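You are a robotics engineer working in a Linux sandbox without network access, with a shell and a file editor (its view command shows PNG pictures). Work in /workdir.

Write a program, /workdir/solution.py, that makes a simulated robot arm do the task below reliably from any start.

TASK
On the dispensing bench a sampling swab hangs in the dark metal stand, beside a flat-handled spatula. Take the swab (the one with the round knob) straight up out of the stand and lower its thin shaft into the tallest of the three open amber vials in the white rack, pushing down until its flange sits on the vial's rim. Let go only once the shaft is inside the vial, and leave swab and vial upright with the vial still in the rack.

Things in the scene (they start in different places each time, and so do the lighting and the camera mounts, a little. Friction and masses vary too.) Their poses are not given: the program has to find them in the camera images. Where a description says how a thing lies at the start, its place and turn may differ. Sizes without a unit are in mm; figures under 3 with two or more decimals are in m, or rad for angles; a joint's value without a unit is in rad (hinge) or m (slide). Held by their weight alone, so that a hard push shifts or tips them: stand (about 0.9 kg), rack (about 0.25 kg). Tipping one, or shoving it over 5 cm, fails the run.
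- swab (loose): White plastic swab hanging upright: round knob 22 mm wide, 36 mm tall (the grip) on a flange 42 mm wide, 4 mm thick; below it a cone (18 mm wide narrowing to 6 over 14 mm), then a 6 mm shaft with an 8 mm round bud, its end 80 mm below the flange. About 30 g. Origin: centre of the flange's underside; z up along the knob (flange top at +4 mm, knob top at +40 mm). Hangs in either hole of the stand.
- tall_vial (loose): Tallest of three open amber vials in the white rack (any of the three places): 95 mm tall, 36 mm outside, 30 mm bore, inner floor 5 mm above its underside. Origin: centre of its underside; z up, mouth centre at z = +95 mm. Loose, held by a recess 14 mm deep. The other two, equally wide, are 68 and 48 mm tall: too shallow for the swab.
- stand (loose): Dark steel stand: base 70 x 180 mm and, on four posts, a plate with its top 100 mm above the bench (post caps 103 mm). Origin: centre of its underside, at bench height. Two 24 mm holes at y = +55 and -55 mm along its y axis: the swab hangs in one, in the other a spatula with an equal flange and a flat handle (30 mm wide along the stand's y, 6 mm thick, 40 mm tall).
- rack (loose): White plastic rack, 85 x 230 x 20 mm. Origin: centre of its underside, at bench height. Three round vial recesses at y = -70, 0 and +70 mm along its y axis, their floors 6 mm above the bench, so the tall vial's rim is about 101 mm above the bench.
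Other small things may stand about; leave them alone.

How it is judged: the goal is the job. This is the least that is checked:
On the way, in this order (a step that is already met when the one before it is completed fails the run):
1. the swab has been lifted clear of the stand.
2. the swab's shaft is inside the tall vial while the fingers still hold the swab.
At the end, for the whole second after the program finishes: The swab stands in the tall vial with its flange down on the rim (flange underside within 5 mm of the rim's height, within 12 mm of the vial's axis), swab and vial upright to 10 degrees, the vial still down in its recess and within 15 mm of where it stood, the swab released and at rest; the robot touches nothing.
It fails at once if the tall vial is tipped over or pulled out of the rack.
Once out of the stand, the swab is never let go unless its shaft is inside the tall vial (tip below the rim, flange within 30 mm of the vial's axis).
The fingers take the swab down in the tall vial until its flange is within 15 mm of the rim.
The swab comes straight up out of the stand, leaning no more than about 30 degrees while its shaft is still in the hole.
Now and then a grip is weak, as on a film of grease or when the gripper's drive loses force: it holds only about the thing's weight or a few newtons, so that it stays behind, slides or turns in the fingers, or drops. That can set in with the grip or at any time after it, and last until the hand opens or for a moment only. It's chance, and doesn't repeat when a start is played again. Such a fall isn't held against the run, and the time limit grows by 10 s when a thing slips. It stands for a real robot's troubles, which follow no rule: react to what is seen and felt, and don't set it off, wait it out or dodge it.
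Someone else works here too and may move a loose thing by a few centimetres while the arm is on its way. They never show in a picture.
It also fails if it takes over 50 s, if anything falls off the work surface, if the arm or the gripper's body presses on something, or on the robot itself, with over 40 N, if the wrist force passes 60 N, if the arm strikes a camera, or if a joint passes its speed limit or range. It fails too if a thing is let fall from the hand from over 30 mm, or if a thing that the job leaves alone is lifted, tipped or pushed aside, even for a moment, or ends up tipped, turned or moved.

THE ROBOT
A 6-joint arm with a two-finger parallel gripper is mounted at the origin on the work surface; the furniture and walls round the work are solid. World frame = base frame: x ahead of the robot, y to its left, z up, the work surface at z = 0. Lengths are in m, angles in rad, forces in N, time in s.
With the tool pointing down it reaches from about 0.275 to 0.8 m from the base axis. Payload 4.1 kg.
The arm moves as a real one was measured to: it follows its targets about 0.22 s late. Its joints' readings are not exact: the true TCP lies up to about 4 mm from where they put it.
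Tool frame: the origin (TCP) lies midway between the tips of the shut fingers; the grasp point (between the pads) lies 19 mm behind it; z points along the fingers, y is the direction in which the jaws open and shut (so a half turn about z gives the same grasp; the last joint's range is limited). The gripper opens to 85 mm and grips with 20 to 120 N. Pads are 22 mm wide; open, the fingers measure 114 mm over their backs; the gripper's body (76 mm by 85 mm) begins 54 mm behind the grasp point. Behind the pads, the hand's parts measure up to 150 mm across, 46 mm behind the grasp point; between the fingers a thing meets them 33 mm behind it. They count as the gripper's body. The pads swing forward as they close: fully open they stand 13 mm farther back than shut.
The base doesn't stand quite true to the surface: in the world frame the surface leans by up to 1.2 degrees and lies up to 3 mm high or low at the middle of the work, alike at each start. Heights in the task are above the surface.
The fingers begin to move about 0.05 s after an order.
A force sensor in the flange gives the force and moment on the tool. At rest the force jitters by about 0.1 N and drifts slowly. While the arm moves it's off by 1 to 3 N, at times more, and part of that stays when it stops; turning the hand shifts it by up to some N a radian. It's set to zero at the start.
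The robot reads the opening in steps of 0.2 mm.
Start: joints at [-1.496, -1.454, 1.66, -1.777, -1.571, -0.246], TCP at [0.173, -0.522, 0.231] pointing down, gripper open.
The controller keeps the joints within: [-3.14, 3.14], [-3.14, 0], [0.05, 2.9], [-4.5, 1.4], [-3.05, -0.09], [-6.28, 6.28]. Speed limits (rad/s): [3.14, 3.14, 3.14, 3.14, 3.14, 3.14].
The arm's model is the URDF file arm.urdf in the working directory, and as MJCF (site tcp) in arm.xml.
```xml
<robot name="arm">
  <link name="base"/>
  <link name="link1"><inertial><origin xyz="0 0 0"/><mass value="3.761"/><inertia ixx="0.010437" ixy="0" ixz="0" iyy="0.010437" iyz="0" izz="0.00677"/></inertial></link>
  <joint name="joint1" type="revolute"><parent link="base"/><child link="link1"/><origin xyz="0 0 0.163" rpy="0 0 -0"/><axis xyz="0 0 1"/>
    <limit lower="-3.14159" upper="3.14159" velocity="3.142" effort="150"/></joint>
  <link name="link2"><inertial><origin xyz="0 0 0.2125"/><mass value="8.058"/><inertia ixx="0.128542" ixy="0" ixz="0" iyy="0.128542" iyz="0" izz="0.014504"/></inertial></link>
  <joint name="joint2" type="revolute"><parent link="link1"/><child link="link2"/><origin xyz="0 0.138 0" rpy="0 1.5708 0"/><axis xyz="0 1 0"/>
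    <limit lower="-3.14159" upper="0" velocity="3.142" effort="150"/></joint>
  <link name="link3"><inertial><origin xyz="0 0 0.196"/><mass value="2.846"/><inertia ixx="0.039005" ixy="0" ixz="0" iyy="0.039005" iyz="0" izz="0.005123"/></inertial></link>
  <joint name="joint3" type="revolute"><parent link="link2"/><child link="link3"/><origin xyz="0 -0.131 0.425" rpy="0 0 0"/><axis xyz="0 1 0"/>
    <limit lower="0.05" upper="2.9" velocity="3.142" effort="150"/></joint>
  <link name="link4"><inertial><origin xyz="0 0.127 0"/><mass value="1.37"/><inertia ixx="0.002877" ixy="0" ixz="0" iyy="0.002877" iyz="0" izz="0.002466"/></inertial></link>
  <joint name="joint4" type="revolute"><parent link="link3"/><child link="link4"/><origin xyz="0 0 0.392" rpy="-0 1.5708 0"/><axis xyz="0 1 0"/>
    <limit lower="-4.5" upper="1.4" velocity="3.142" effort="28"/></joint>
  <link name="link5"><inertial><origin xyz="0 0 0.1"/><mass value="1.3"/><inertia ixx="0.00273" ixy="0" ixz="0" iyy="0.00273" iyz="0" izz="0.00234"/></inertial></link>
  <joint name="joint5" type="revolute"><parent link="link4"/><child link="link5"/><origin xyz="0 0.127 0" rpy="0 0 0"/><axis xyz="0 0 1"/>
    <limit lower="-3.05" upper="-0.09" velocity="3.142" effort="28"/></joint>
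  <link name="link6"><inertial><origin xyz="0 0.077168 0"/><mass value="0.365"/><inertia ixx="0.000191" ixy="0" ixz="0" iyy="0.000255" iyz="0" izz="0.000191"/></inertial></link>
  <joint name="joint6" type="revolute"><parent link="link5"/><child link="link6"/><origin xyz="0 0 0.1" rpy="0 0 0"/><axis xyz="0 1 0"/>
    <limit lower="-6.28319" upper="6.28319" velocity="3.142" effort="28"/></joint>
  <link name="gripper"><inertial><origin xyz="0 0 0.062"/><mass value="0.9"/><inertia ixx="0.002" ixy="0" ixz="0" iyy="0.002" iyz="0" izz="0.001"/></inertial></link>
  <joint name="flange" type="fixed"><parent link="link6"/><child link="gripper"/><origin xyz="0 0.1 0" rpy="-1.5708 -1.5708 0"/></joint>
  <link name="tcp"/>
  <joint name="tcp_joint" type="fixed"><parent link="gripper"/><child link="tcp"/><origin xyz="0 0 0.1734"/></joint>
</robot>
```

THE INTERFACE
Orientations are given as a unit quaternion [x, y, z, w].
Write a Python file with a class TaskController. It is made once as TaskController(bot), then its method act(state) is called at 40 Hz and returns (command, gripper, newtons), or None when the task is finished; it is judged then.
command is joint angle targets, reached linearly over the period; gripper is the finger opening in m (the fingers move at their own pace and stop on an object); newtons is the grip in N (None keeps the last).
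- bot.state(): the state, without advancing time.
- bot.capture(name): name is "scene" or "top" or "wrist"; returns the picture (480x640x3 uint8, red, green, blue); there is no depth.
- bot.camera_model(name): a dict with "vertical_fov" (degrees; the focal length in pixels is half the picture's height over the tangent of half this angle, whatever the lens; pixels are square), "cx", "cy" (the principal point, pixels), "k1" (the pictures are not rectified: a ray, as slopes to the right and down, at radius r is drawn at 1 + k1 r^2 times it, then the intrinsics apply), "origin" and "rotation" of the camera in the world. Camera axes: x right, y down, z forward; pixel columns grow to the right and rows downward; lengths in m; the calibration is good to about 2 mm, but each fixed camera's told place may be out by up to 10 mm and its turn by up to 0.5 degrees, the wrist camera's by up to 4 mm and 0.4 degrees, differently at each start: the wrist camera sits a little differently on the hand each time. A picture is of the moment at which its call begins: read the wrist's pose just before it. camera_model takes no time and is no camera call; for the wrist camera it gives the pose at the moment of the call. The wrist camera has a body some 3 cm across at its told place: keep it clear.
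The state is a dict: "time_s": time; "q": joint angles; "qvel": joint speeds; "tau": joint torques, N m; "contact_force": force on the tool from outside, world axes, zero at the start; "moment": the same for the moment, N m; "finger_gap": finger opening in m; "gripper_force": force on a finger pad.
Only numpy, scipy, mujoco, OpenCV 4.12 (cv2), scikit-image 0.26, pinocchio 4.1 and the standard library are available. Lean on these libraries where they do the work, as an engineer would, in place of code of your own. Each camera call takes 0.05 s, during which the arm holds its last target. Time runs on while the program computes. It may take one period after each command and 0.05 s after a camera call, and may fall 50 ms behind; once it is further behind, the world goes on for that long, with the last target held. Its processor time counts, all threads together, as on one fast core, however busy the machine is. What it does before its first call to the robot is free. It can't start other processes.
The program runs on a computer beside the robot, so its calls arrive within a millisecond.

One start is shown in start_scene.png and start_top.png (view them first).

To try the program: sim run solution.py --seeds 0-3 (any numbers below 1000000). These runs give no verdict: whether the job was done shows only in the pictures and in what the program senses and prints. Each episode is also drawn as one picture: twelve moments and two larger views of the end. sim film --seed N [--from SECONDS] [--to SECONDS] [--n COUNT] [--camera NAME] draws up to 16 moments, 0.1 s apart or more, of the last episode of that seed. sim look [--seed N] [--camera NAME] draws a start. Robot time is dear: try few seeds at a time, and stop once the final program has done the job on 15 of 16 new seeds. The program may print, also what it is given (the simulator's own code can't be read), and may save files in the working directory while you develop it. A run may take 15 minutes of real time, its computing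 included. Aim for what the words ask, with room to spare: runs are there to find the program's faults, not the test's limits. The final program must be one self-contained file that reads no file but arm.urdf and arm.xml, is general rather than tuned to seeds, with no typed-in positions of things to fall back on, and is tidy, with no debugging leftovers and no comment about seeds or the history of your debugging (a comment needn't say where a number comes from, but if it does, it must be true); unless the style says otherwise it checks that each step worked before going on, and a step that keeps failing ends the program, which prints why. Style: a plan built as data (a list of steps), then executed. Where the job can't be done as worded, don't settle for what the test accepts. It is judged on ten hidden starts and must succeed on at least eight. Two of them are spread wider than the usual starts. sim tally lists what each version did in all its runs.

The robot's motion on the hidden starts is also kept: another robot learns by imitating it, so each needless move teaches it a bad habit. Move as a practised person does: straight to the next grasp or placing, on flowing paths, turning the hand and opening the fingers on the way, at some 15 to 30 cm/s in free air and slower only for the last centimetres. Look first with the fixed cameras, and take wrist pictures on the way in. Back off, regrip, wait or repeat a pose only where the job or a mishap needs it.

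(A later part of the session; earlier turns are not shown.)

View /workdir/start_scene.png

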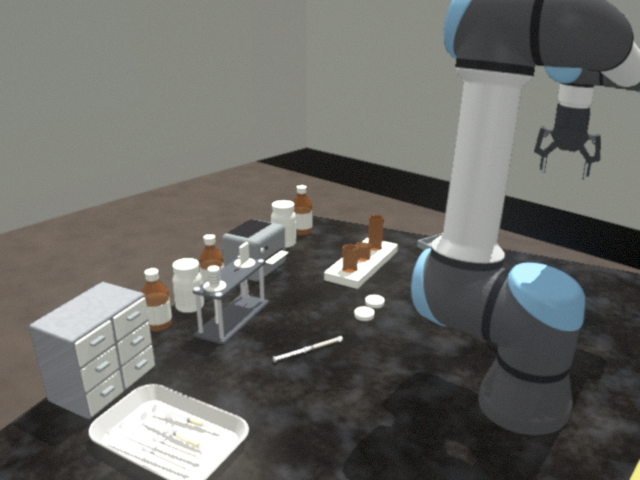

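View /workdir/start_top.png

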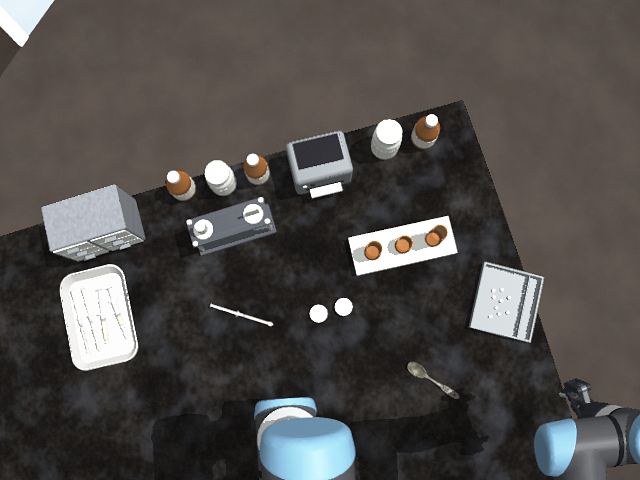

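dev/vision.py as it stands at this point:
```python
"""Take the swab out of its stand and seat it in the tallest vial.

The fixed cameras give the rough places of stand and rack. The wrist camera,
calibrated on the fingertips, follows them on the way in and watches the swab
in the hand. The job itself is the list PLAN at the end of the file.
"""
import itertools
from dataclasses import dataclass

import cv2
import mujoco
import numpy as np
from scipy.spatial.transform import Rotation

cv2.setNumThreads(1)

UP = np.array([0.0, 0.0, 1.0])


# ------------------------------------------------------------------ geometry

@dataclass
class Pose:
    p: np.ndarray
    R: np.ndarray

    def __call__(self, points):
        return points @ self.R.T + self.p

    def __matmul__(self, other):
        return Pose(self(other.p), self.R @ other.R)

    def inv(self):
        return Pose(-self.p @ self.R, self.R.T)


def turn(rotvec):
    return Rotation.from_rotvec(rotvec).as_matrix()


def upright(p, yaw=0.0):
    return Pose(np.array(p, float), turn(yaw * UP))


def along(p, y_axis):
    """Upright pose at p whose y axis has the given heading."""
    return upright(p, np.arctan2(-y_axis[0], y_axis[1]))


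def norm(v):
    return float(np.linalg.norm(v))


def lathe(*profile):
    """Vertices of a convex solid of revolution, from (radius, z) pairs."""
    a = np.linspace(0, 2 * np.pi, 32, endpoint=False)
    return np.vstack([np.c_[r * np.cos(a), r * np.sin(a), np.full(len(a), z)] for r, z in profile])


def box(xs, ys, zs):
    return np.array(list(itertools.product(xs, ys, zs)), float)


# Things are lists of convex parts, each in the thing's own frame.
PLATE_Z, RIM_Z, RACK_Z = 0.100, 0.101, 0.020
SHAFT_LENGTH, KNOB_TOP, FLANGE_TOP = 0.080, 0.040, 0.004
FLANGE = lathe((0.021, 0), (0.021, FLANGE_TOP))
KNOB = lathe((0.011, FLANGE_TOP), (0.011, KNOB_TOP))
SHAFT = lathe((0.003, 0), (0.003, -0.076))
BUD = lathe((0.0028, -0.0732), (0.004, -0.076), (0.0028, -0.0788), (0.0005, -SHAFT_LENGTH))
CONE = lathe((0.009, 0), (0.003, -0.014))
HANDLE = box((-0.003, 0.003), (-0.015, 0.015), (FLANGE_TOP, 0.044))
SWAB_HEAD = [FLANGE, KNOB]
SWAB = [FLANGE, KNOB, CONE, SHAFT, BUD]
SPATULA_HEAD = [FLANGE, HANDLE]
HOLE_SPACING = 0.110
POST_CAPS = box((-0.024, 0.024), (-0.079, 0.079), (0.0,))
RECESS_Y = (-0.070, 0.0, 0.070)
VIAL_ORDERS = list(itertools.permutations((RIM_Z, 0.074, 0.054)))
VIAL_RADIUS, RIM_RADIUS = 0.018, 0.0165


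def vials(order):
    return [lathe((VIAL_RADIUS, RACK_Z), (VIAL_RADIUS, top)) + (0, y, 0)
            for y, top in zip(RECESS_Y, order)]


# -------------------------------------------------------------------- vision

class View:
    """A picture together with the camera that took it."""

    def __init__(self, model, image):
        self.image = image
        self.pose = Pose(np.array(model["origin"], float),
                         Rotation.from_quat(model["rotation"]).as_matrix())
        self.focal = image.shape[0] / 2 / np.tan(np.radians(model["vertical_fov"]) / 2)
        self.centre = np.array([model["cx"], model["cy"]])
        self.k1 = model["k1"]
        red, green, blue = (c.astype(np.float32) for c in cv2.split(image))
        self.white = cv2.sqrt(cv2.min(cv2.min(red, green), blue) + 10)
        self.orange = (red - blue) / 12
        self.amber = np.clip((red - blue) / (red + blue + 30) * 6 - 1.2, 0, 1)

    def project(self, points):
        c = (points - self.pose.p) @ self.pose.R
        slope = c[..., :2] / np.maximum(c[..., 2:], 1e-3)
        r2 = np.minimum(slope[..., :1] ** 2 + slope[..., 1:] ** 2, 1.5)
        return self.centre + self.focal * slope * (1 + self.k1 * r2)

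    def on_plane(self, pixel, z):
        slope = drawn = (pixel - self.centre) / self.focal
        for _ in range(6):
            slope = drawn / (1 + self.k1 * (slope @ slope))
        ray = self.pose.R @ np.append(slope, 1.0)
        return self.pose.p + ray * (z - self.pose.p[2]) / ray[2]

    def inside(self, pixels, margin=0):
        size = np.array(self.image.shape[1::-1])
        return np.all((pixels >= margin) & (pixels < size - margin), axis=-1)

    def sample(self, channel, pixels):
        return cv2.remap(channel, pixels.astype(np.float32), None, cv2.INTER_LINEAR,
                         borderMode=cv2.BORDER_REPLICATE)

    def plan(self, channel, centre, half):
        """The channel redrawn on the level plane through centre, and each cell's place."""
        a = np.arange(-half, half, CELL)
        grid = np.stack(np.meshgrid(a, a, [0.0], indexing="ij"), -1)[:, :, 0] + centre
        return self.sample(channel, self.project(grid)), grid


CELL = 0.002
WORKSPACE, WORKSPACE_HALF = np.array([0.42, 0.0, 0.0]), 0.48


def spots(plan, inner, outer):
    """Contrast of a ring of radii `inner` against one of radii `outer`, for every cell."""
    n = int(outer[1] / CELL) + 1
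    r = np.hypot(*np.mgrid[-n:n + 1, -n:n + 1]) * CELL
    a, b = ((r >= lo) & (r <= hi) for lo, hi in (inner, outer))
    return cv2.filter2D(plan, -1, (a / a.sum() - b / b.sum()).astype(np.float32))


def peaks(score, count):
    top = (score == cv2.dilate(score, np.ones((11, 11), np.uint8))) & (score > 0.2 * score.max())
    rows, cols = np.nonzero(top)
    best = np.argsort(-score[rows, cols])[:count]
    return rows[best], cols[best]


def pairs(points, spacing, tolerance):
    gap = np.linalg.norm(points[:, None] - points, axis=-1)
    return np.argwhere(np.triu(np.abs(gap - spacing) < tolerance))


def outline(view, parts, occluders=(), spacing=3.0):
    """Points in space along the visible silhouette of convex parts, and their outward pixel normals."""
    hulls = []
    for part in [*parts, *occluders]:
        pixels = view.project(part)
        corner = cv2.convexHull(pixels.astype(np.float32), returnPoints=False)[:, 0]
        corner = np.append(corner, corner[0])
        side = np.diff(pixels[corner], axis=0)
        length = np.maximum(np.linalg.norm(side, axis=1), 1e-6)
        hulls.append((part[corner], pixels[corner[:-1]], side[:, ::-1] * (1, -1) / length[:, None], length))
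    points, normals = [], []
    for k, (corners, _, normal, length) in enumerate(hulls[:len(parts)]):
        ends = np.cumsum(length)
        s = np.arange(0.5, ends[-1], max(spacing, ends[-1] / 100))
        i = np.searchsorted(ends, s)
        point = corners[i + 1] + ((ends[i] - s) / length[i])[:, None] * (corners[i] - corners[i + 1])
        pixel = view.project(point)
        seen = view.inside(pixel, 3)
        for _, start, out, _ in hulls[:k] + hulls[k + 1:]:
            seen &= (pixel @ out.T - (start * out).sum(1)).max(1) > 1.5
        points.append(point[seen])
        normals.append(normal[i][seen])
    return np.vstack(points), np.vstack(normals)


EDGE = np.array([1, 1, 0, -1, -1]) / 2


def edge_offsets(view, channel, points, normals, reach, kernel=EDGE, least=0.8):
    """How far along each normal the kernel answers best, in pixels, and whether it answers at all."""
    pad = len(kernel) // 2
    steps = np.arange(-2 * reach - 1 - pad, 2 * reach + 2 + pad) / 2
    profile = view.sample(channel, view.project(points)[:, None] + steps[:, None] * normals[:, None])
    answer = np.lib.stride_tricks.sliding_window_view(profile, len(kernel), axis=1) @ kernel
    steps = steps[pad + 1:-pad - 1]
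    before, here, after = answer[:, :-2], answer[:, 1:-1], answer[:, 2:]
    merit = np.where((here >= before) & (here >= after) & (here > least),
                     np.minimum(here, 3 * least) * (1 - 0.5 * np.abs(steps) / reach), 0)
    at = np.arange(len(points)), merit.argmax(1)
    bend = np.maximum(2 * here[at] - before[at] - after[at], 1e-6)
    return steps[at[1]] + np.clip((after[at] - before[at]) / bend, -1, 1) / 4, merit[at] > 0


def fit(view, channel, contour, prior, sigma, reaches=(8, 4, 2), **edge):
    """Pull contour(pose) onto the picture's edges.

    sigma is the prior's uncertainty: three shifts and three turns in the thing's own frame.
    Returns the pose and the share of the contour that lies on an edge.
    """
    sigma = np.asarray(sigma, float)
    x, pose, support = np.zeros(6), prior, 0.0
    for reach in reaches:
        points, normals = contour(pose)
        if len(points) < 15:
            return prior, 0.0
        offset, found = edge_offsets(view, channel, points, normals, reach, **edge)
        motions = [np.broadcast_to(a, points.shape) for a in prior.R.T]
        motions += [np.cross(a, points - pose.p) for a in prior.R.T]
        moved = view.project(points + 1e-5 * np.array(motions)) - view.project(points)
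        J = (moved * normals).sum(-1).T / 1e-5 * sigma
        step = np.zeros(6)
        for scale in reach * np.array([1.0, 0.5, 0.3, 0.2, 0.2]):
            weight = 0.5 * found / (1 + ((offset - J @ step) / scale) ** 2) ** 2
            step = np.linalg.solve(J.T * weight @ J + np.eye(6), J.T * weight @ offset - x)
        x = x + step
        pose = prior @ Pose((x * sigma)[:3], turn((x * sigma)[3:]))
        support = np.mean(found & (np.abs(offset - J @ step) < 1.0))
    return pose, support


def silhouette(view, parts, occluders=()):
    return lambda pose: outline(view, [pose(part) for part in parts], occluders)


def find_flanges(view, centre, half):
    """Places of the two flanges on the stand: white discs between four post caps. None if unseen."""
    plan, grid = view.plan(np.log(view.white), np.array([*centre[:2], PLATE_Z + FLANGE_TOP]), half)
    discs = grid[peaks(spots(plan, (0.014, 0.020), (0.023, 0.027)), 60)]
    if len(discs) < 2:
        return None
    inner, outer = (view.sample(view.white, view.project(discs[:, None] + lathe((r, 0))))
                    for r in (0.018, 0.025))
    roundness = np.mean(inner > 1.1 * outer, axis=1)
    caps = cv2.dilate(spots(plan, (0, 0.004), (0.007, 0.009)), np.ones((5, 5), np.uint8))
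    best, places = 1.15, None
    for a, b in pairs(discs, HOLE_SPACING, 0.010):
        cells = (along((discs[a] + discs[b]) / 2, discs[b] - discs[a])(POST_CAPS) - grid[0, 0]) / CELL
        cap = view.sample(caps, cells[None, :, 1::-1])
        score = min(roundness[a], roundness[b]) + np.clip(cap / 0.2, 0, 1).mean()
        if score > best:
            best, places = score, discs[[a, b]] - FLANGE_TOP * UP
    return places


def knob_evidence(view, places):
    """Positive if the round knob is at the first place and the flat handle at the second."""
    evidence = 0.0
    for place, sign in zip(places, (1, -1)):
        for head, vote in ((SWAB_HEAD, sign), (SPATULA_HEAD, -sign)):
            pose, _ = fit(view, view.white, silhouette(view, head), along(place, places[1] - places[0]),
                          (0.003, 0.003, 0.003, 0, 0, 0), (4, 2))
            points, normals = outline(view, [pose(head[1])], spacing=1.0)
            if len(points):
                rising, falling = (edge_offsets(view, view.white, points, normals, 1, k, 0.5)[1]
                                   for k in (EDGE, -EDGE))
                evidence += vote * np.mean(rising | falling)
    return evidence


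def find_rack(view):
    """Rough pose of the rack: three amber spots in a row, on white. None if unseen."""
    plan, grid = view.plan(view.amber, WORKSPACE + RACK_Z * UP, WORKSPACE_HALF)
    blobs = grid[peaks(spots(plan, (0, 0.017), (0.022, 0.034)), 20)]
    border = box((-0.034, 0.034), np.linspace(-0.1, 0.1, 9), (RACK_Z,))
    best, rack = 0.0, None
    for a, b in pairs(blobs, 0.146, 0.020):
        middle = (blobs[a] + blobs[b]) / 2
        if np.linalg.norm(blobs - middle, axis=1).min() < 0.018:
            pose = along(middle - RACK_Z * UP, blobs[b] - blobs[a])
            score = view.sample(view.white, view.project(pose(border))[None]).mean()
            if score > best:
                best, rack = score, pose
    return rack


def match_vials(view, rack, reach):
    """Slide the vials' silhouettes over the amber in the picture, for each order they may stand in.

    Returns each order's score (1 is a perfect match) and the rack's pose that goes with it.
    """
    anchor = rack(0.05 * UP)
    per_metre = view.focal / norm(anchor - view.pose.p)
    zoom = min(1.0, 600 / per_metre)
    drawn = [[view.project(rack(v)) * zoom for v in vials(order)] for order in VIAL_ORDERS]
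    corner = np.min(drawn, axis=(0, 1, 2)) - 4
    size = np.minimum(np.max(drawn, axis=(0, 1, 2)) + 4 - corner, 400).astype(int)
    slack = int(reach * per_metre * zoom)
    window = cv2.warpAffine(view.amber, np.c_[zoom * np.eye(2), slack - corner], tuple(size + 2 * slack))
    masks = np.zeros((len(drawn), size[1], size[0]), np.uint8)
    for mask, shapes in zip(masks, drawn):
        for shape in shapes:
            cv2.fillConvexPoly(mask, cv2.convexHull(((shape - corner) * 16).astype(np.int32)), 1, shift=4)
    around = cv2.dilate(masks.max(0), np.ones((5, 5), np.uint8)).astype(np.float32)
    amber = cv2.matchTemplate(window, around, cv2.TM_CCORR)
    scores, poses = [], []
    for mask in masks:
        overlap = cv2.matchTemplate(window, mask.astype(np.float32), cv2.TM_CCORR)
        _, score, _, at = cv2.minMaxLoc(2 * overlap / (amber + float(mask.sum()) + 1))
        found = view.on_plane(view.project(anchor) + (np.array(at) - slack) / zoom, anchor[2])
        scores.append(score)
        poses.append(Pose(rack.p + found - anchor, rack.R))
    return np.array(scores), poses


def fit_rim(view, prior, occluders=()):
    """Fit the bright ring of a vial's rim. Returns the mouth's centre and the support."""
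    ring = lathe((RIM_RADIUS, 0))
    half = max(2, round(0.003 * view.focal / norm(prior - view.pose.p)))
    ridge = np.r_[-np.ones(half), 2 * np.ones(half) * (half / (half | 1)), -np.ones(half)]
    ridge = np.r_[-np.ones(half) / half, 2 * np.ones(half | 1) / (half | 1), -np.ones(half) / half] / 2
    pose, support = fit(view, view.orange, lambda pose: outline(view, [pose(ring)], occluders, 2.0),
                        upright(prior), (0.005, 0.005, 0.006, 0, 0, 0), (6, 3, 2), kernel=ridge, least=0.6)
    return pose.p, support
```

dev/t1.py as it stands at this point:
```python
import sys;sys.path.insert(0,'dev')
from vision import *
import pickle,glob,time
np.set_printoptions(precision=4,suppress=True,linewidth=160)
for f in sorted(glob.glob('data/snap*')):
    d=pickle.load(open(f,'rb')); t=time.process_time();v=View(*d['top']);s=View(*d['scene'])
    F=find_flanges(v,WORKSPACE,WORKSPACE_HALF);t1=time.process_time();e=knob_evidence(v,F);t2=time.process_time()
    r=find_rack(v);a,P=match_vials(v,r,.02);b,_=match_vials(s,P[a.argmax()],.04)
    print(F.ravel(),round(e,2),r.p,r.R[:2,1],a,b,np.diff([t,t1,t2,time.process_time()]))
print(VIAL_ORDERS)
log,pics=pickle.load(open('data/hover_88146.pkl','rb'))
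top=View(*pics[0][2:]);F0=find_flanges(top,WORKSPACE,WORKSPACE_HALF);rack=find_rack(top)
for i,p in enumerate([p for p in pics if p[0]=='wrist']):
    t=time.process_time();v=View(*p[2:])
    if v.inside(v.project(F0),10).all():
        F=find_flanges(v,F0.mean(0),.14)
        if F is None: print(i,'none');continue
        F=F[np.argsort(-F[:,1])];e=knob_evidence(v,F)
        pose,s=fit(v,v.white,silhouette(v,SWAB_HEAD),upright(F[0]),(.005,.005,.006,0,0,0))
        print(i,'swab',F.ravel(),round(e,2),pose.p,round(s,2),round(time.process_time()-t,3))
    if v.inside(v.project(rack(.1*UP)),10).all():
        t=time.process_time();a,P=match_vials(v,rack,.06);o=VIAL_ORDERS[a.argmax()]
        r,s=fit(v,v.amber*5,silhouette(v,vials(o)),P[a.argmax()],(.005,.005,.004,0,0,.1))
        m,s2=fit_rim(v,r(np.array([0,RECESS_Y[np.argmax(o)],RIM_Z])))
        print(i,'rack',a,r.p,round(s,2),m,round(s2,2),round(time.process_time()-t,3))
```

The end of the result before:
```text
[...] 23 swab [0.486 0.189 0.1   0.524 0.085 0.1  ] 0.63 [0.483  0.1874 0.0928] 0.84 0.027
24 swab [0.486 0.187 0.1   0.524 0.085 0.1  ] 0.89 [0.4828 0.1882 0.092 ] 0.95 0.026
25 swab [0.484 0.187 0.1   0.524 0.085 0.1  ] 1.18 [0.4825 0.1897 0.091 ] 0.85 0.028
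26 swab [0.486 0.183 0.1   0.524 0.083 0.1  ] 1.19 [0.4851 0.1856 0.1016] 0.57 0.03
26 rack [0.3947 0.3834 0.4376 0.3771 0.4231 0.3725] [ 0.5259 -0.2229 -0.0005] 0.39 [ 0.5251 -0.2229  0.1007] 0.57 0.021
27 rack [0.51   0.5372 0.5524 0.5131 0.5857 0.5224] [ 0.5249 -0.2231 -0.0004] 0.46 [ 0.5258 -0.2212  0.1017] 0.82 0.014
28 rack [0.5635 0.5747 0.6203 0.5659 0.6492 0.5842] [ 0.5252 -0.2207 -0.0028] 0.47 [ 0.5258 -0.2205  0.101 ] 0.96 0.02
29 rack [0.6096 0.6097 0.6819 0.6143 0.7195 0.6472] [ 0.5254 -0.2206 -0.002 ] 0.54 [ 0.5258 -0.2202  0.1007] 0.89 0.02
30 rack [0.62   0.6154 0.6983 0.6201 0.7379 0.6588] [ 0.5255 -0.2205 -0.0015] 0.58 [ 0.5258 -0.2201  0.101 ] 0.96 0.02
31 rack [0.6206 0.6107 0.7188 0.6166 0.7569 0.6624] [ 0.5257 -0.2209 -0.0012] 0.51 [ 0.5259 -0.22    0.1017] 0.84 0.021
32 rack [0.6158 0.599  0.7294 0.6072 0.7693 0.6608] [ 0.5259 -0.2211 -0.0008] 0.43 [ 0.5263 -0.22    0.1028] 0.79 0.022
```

```bash
cd /workdir; python3 - <<'E'
s=open('dev/vision.py').read()
s=s.replace('''def silhouette(view''','''def scan(view, channel, contour, prior, reach):
    """Slide contour(prior) over the picture by up to `reach` metres; return the level shift that fits best."""
    points, normals = contour(prior)
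    if len(points) < 15:
        return prior
    per_metre = view.focal / norm(prior.p - view.pose.p)
    zoom = min(1.0, 900 / per_metre)
    slack = int(reach * per_metre * zoom)
    pixels = view.project(points) * zoom
    corner = pixels.min(0)
    size = (pixels.max(0) - corner).astype(int) + 2 * slack + 3
    window = cv2.warpAffine(cv2.blur(channel, (3, 3)), np.c_[zoom * np.eye(2), slack - corner], tuple(size),
                            borderMode=cv2.BORDER_REPLICATE)
    dx, dy = cv2.Sobel(window, -1, 1, 0), cv2.Sobel(window, -1, 0, 1)
    steep = np.maximum(cv2.magnitude(dx, dy), 4.0)
    dx, dy = dx / steep, dy / steep
    span = 2 * slack + 1
    score = np.zeros((span, span), np.float32)
    for (u, v), (nu, nv) in zip(np.rint(pixels - corner).astype(int), normals.tolist()):
        cells = np.s_[v:v + span, u:u + span]
        score += np.maximum(-nu * dx[cells] - nv * dy[cells], 0) ** 2
    at = np.array(cv2.minMaxLoc(score)[3])
    return Pose(view.on_plane(view.project(prior.p) + (at - slack) / zoom, prior.p[2]), prior.R)


def silhouette(view''')
s=s.replace('''    caps = cv2.dilate(spots(plan, (0, 0.004), (0.007, 0.009)), np.ones((5, 5), np.uint8))
    best, places = 1.15, None''','''    small = cv2.morphologyEx(plan, cv2.MORPH_TOPHAT, cv2.getStructuringElement(cv2.MORPH_ELLIPSE, (9, 9)))
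    caps = cv2.dilate(cv2.erode(small, np.ones((3, 3), np.uint8)), np.ones((5, 5), np.uint8))
    best, places = 1.2, None''')
s=s.replace("np.clip(cap / 0.2, 0, 1).mean()\n","np.clip(cap / 0.2, 0, 1).mean()\n        if score>1.0: DBG.append(round(float(score),2))\n")
s=s.replace("CELL = 0.002","DBG=[]\nCELL = 0.002")
open('dev/vision.py','w').write(s)
E
cat > dev/t1.py <<'E'
import sys;sys.path.insert(0,'dev')
from vision import *
import pickle,glob,time
np.set_printoptions(precision=4,suppress=True,linewidth=160)
ims=[]
for f in sorted(glob.glob('data/snap*')):
    d=pickle.load(open(f,'rb')); v=View(*d['top']);DBG.clear()
    F=find_flanges(v,WORKSPACE,WORKSPACE_HALF);e=knob_evidence(v,F)
    print(F.ravel(),round(e,2),sorted(DBG)[::-1])
    ims.append(np.hstack([v.amber[120:330,280:520],View(*d['scene']).amber[150:360,250:490]]))
for i in list(range(2,10))+['s']:
    v=View(d['top'][0],cv2.imread(f'pics/look_{i}.png' if i!='s' else 'start_top.png')[...,::-1].copy());DBG.clear()
    F=find_flanges(v,WORKSPACE,WORKSPACE_HALF);e=knob_evidence(v,F)
    print(i,v.project(F[0 if e>0 else 1]).round(),round(e,2),sorted(DBG)[::-1],v.project(find_rack(v).p).round())
for f in glob.glob('data/hover*'):
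  log,pics=pickle.load(open(f,'rb'))
  top=View(*pics[0][2:]);F0=find_flanges(top,WORKSPACE,WORKSPACE_HALF);rack=find_rack(top)
  if knob_evidence(top,F0)<0:F0=F0[::-1]
  for i,p in enumerate([p for p in pics if p[0]=='wrist']):
    t=time.process_time();v=View(*p[2:])
    if v.inside(v.project(F0[0]),10).all():
        c=silhouette(v,SWAB_HEAD)
        pose=scan(v,v.white,c,upright(F0[0]),.06);t1=time.process_time()-t
        pose,s=fit(v,v.white,c,pose,(.005,.005,.008,0,0,0),(6,4,2))
        e=knob_evidence(v,F0-F0[0]+pose.p)
        print(i,'swab',round(e,2),pose.p,round(s,2),round(t1,3),round(time.process_time()-t,3))
  ims.append(cv2.resize(v.amber,(480,360)))
cv2.imwrite('m.png',np.hstack([np.vstack(ims[:4])[:720],np.vstack(ims[4:])])*255)
# finger strips
import mujoco
m=mujoco.MjModel.from_xml_path('arm.xml');dd=mujoco.MjData(m)
dd.qpos[:]=d['state']['q'];mujoco.mj_forward(m,dd);T=Pose(dd.site_xpos[0],dd.site_xmat[0].reshape(3,3))
log,pics=pickle.load(open('data/hover_88146.pkl','rb'));v=View(*pics[2][2:]);C=T.inv()@v.pose
for px in [(179.3,320),(163.7,320),(119,381),(138,381)]:
    r=C.R@np.append((np.array(px)-v.centre)/v.focal,1);print(C.p+r*(.011-C.p[0])/r[0])
E
python3 dev/t1.py
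```

View /workdir/m.png

```text
[0.518 0.24  0.1   0.526 0.13  0.1  ] 0.74 [2.0, 1.08]
[0.516 0.004 0.1   0.552 0.108 0.1  ] -0.63 [2.0]
[0.516 0.094 0.1   0.476 0.196 0.1  ] -0.69 [2.0]
[0.518 0.216 0.1   0.462 0.11  0.1  ] 0.02 [1.24]
2 [246. 220.] -0.71 [2.0] [385. 244.]
3 [181. 232.] 0.57 [2.0, 1.22, 1.15, 1.01] [379. 200.]
4 [212. 249.] 0.85 [1.97, 1.01] [402. 207.]
Traceback (most recent call last):
  File "/workdir/dev/t1.py", line 13, in <module>
    F=find_flanges(v,WORKSPACE,WORKSPACE_HALF);e=knob_evidence(v,F)
                                                 ~~~~~~~~~~~~~^^^^^
  File "/workdir/dev/vision.py", line 282, in knob_evidence
    for place, sign in zip(places, (1, -1)):
                       ~~~^^^^^^^^^^^^^^^^^
TypeError: 'NoneType' object is not iterable
```

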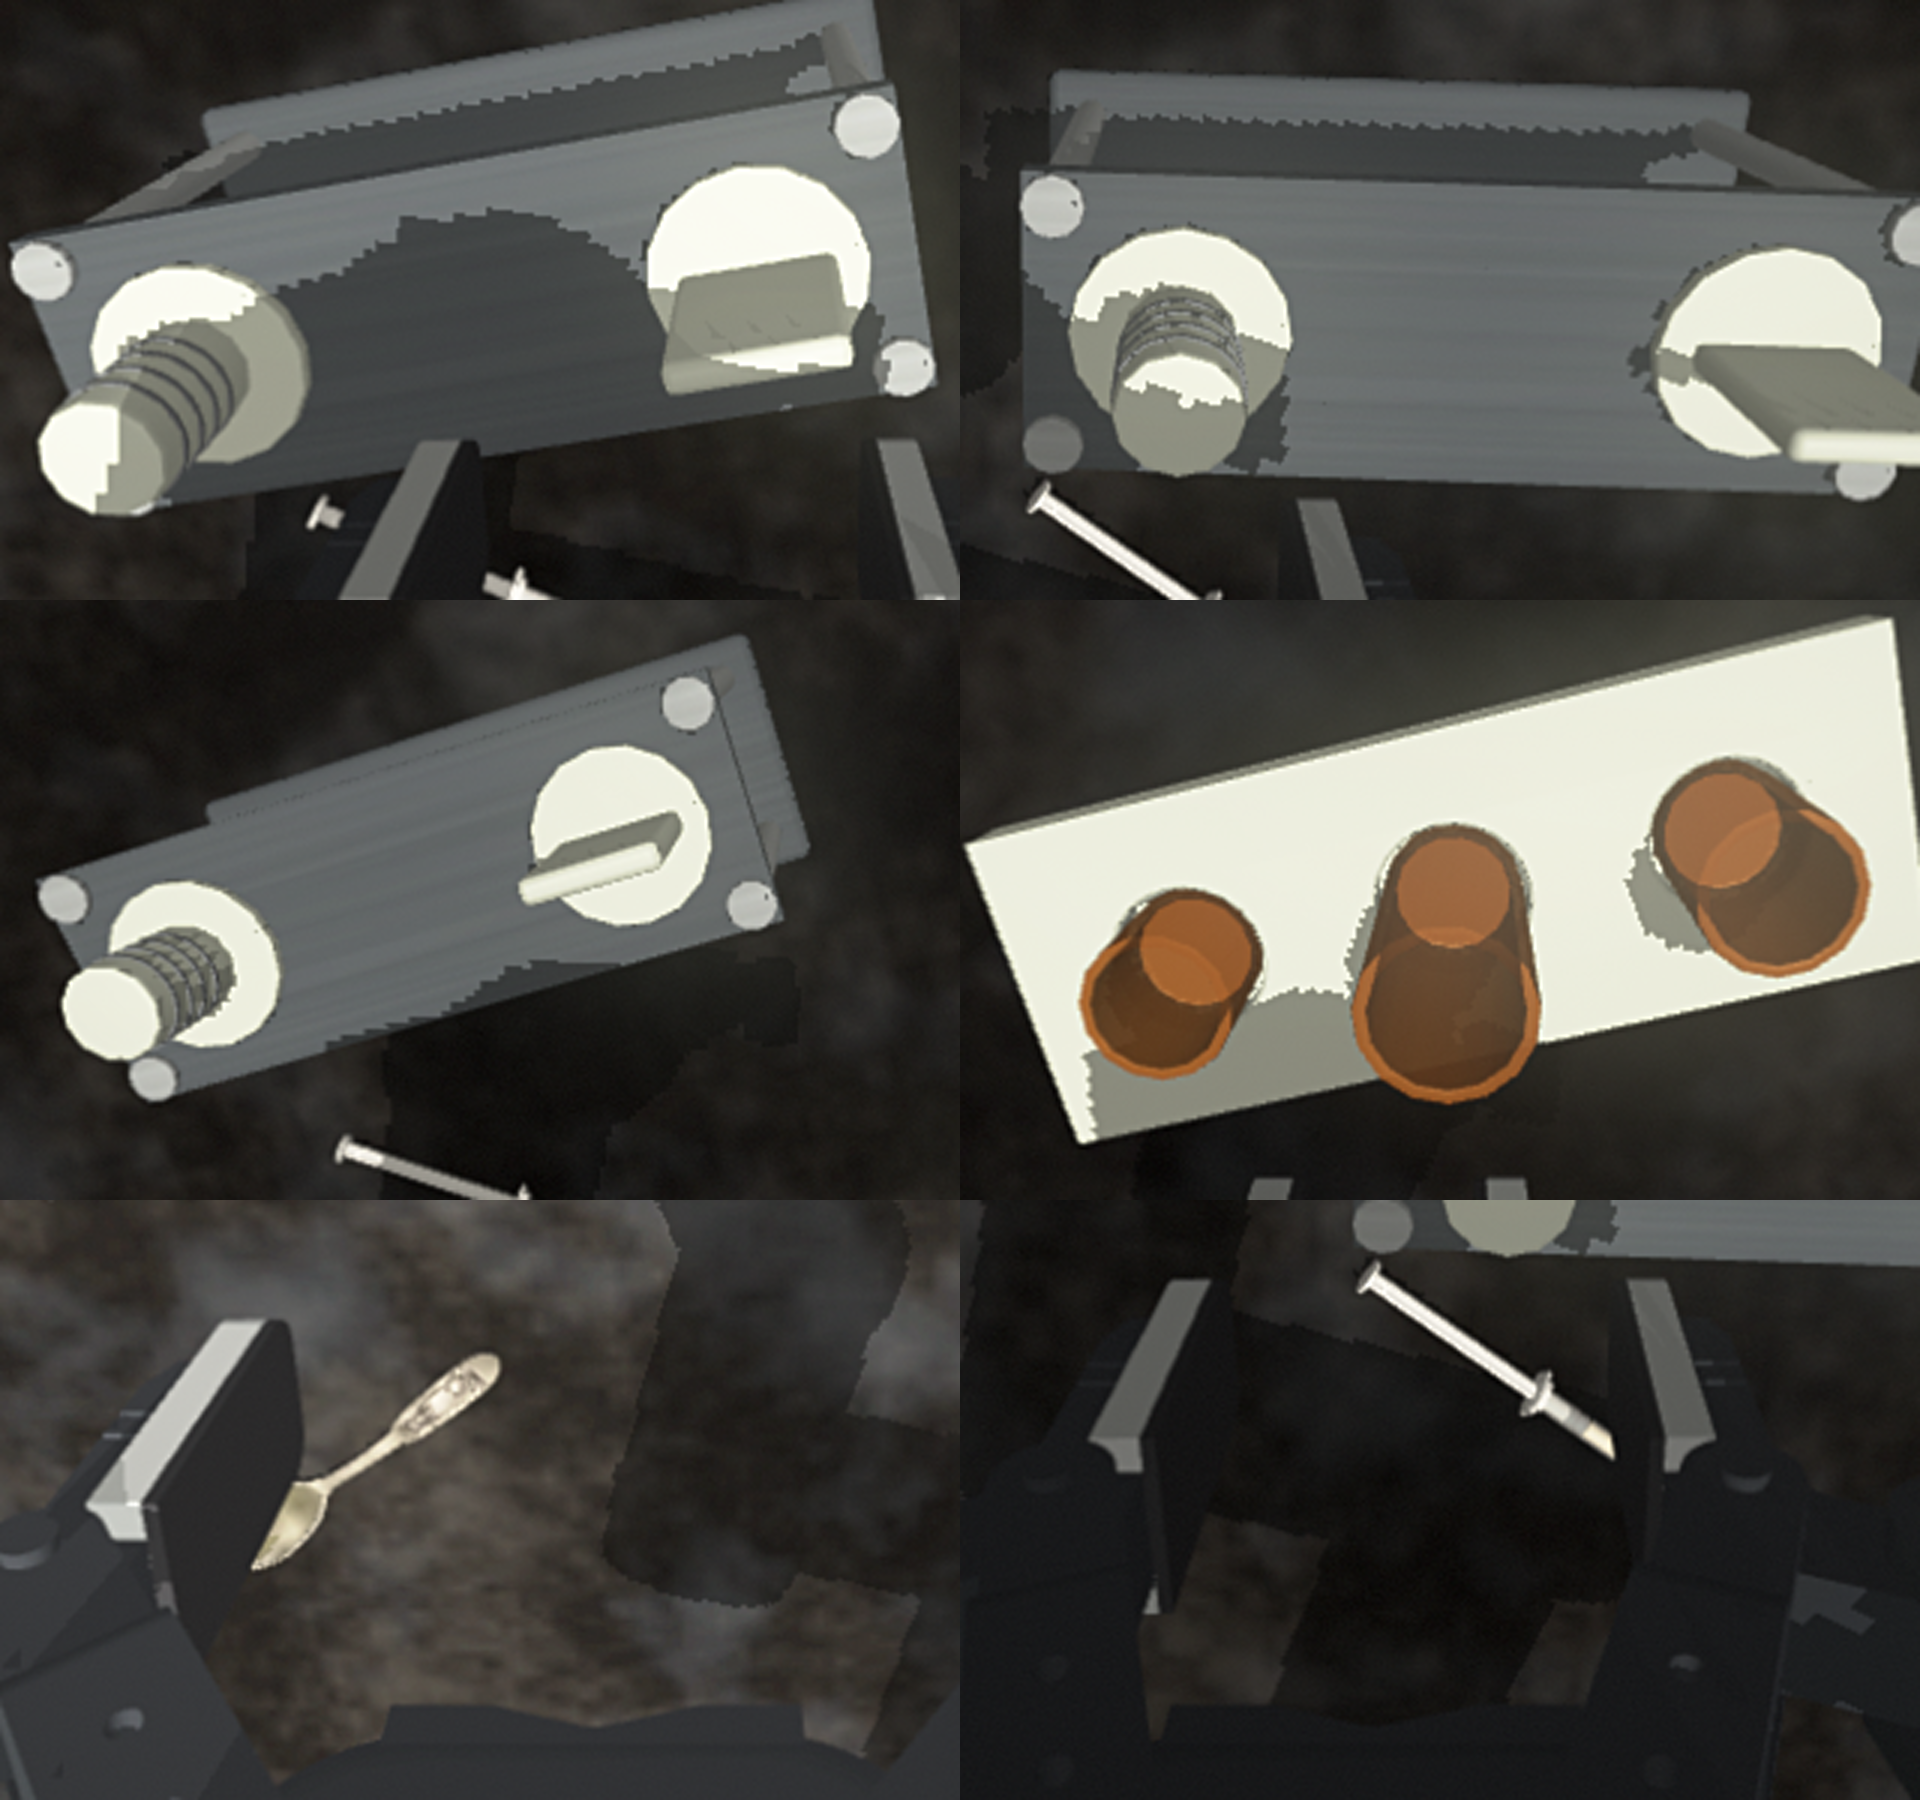

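```bash
cd /workdir; python3 - <<'E'
s=open('dev/vision.py').read()
a=s.index('    discs = grid[peaks(spots(plan, (0.014');b=s.index('    small = ')
s=s[:a]+'''    roundness = np.zeros_like(plan)
    directions = lathe((1 / CELL, 0))[::2, :2]
    for direction in directions:
        inner, outer = (np.roll(plan, np.rint(r * direction).astype(int), (0, 1)) for r in (0.018, 0.025))
        roundness += np.clip((inner - outer) / 0.2, 0, 1) / len(directions)
    cells = peaks(cv2.blur(roundness, (3, 3)), 30)
    discs, roundness = grid[cells], roundness[cells]
'''+s[b:]
s=s.replace("best, places = 1.2, None","best, places = 1.3, None")
open('dev/vision.py','w').write(s)
E
python3 dev/t1.py
```

View /workdir/m.png

```text
[0.52  0.24  0.1   0.526 0.132 0.1  ] 0.69 [2.0]
[0.552 0.108 0.1   0.516 0.004 0.1  ] 0.63 [1.99, 1.07]
[0.516 0.094 0.1   0.476 0.196 0.1  ] -0.69 [2.0, 1.12, 1.08]
[0.504 0.212 0.1   0.462 0.11  0.1  ] -0.67 [1.97]
2 [247. 220.] -0.67 [2.0, 1.02] [385. 244.]
3 [181. 232.] 0.57 [2.0] [379. 200.]
4 [212. 249.] 0.85 [1.97, 1.12] [402. 207.]
5 [211. 251.] -0.9 [2.0, 1.24] [434. 205.]
6 [204. 252.] -0.91 [2.0] [405. 230.]
7 [234. 240.] 0.59 [2.0] [356. 240.]
8 [196. 261.] 0.59 [1.94] [440. 197.]
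9 [247. 236.] 0.4 [1.97] [452. 224.]
s [203. 229.] -0.63 [2.0] [402. 246.]
12 swab 0.58 [0.5432 0.1041 0.0992] 0.74 0.004 0.022
16 swab 0.65 [0.5432 0.104  0.0999] 0.61 0.004 0.022
17 swab 1.21 [0.5433 0.1058 0.0938] 0.65 0.006 0.024
18 swab 1.24 [0.5429 0.1067 0.0921] 0.9 0.005 0.022
19 swab 1.31 [0.5426 0.1064 0.0915] 0.94 0.005 0.022
20 swab 1.4 [0.5425 0.1065 0.0913] 0.92 0.005 0.022
21 swab 1.26 [0.5423 0.1069 0.0915] 0.86 0.006 0.022
22 swab 1.55 [0.542  0.1079 0.0912] 0.76 0.006 0.024
23 swab 1.31 [0.5426 0.1062 0.0914] 0.91 0.005 0.023
24 swab 1.42 [0.5428 0.1059 0.0921] 0.84 0.005 0.022
25 swab 1.22 [0.5431 0.1048 0.0936] 0.76 0.005 0.022
26 swab 0.8 [0.5437 0.1036 0.0951] 0.54 0.005 0.021
9 swab 1.08 [0.4846 0.1868 0.1003] 0.58 0.004 0.02
10 swab 1.4 [0.4825 0.1906 0.0902] 0.7 0.005 0.022
11 swab 1.41 [0.4826 0.1893 0.0917] 0.68 0.005 0.022
12 swab 1.43 [0.4827 0.189  0.0923] 0.71 0.005 0.022
13 swab 1.4 [0.4827 0.1891 0.0921] 0.74 0.005 0.022
14 swab 1.34 [0.4828 0.189  0.0926] 0.71 0.006 0.022
15 swab 1.24 [0.4827 0.1894 0.0925] 0.76 0.006 0.023
16 swab 1.24 [0.4826 0.189  0.092 ] 0.83 0.005 0.022
17 swab 1.3 [0.4826 0.1885 0.0918] 0.92 0.005 0.022
18 swab 1.21 [0.4827 0.1877 0.0914] 0.91 0.005 0.022
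19 swab 1.12 [0.4827 0.1872 0.0908] 0.89 0.005 0.022
20 swab 1.05 [0.4825 0.1872 0.0908] 0.89 0.005 0.022
21 swab 0.84 [0.4825 0.1874 0.0918] 0.83 0.005 0.023
22 swab 0.49 [0.4822 0.1874 0.0914] 0.82 0.006 0.023
23 swab 1.11 [0.4827 0.1873 0.0911] 0.9 0.005 0.022
24 swab 1.34 [0.4825 0.1883 0.0908] 0.98 0.005 0.022
25 swab 1.57 [0.4819 0.1904 0.0893] 0.95 0.005 0.022
26 swab 1.11 [0.4846 0.1866 0.1001] 0.57 0.005 0.022
[ 0.011  -0.0455 -0.0195]
[ 0.011  -0.0509 -0.0195]
[ 0.011  -0.0506 -0.0519]
[ 0.011  -0.0455 -0.0519]
[ WARN:0@2.433] global loadsave.cpp:1063 imwrite_ Unsupported depth image for selected encoder is fallbacked to CV_8U.
```

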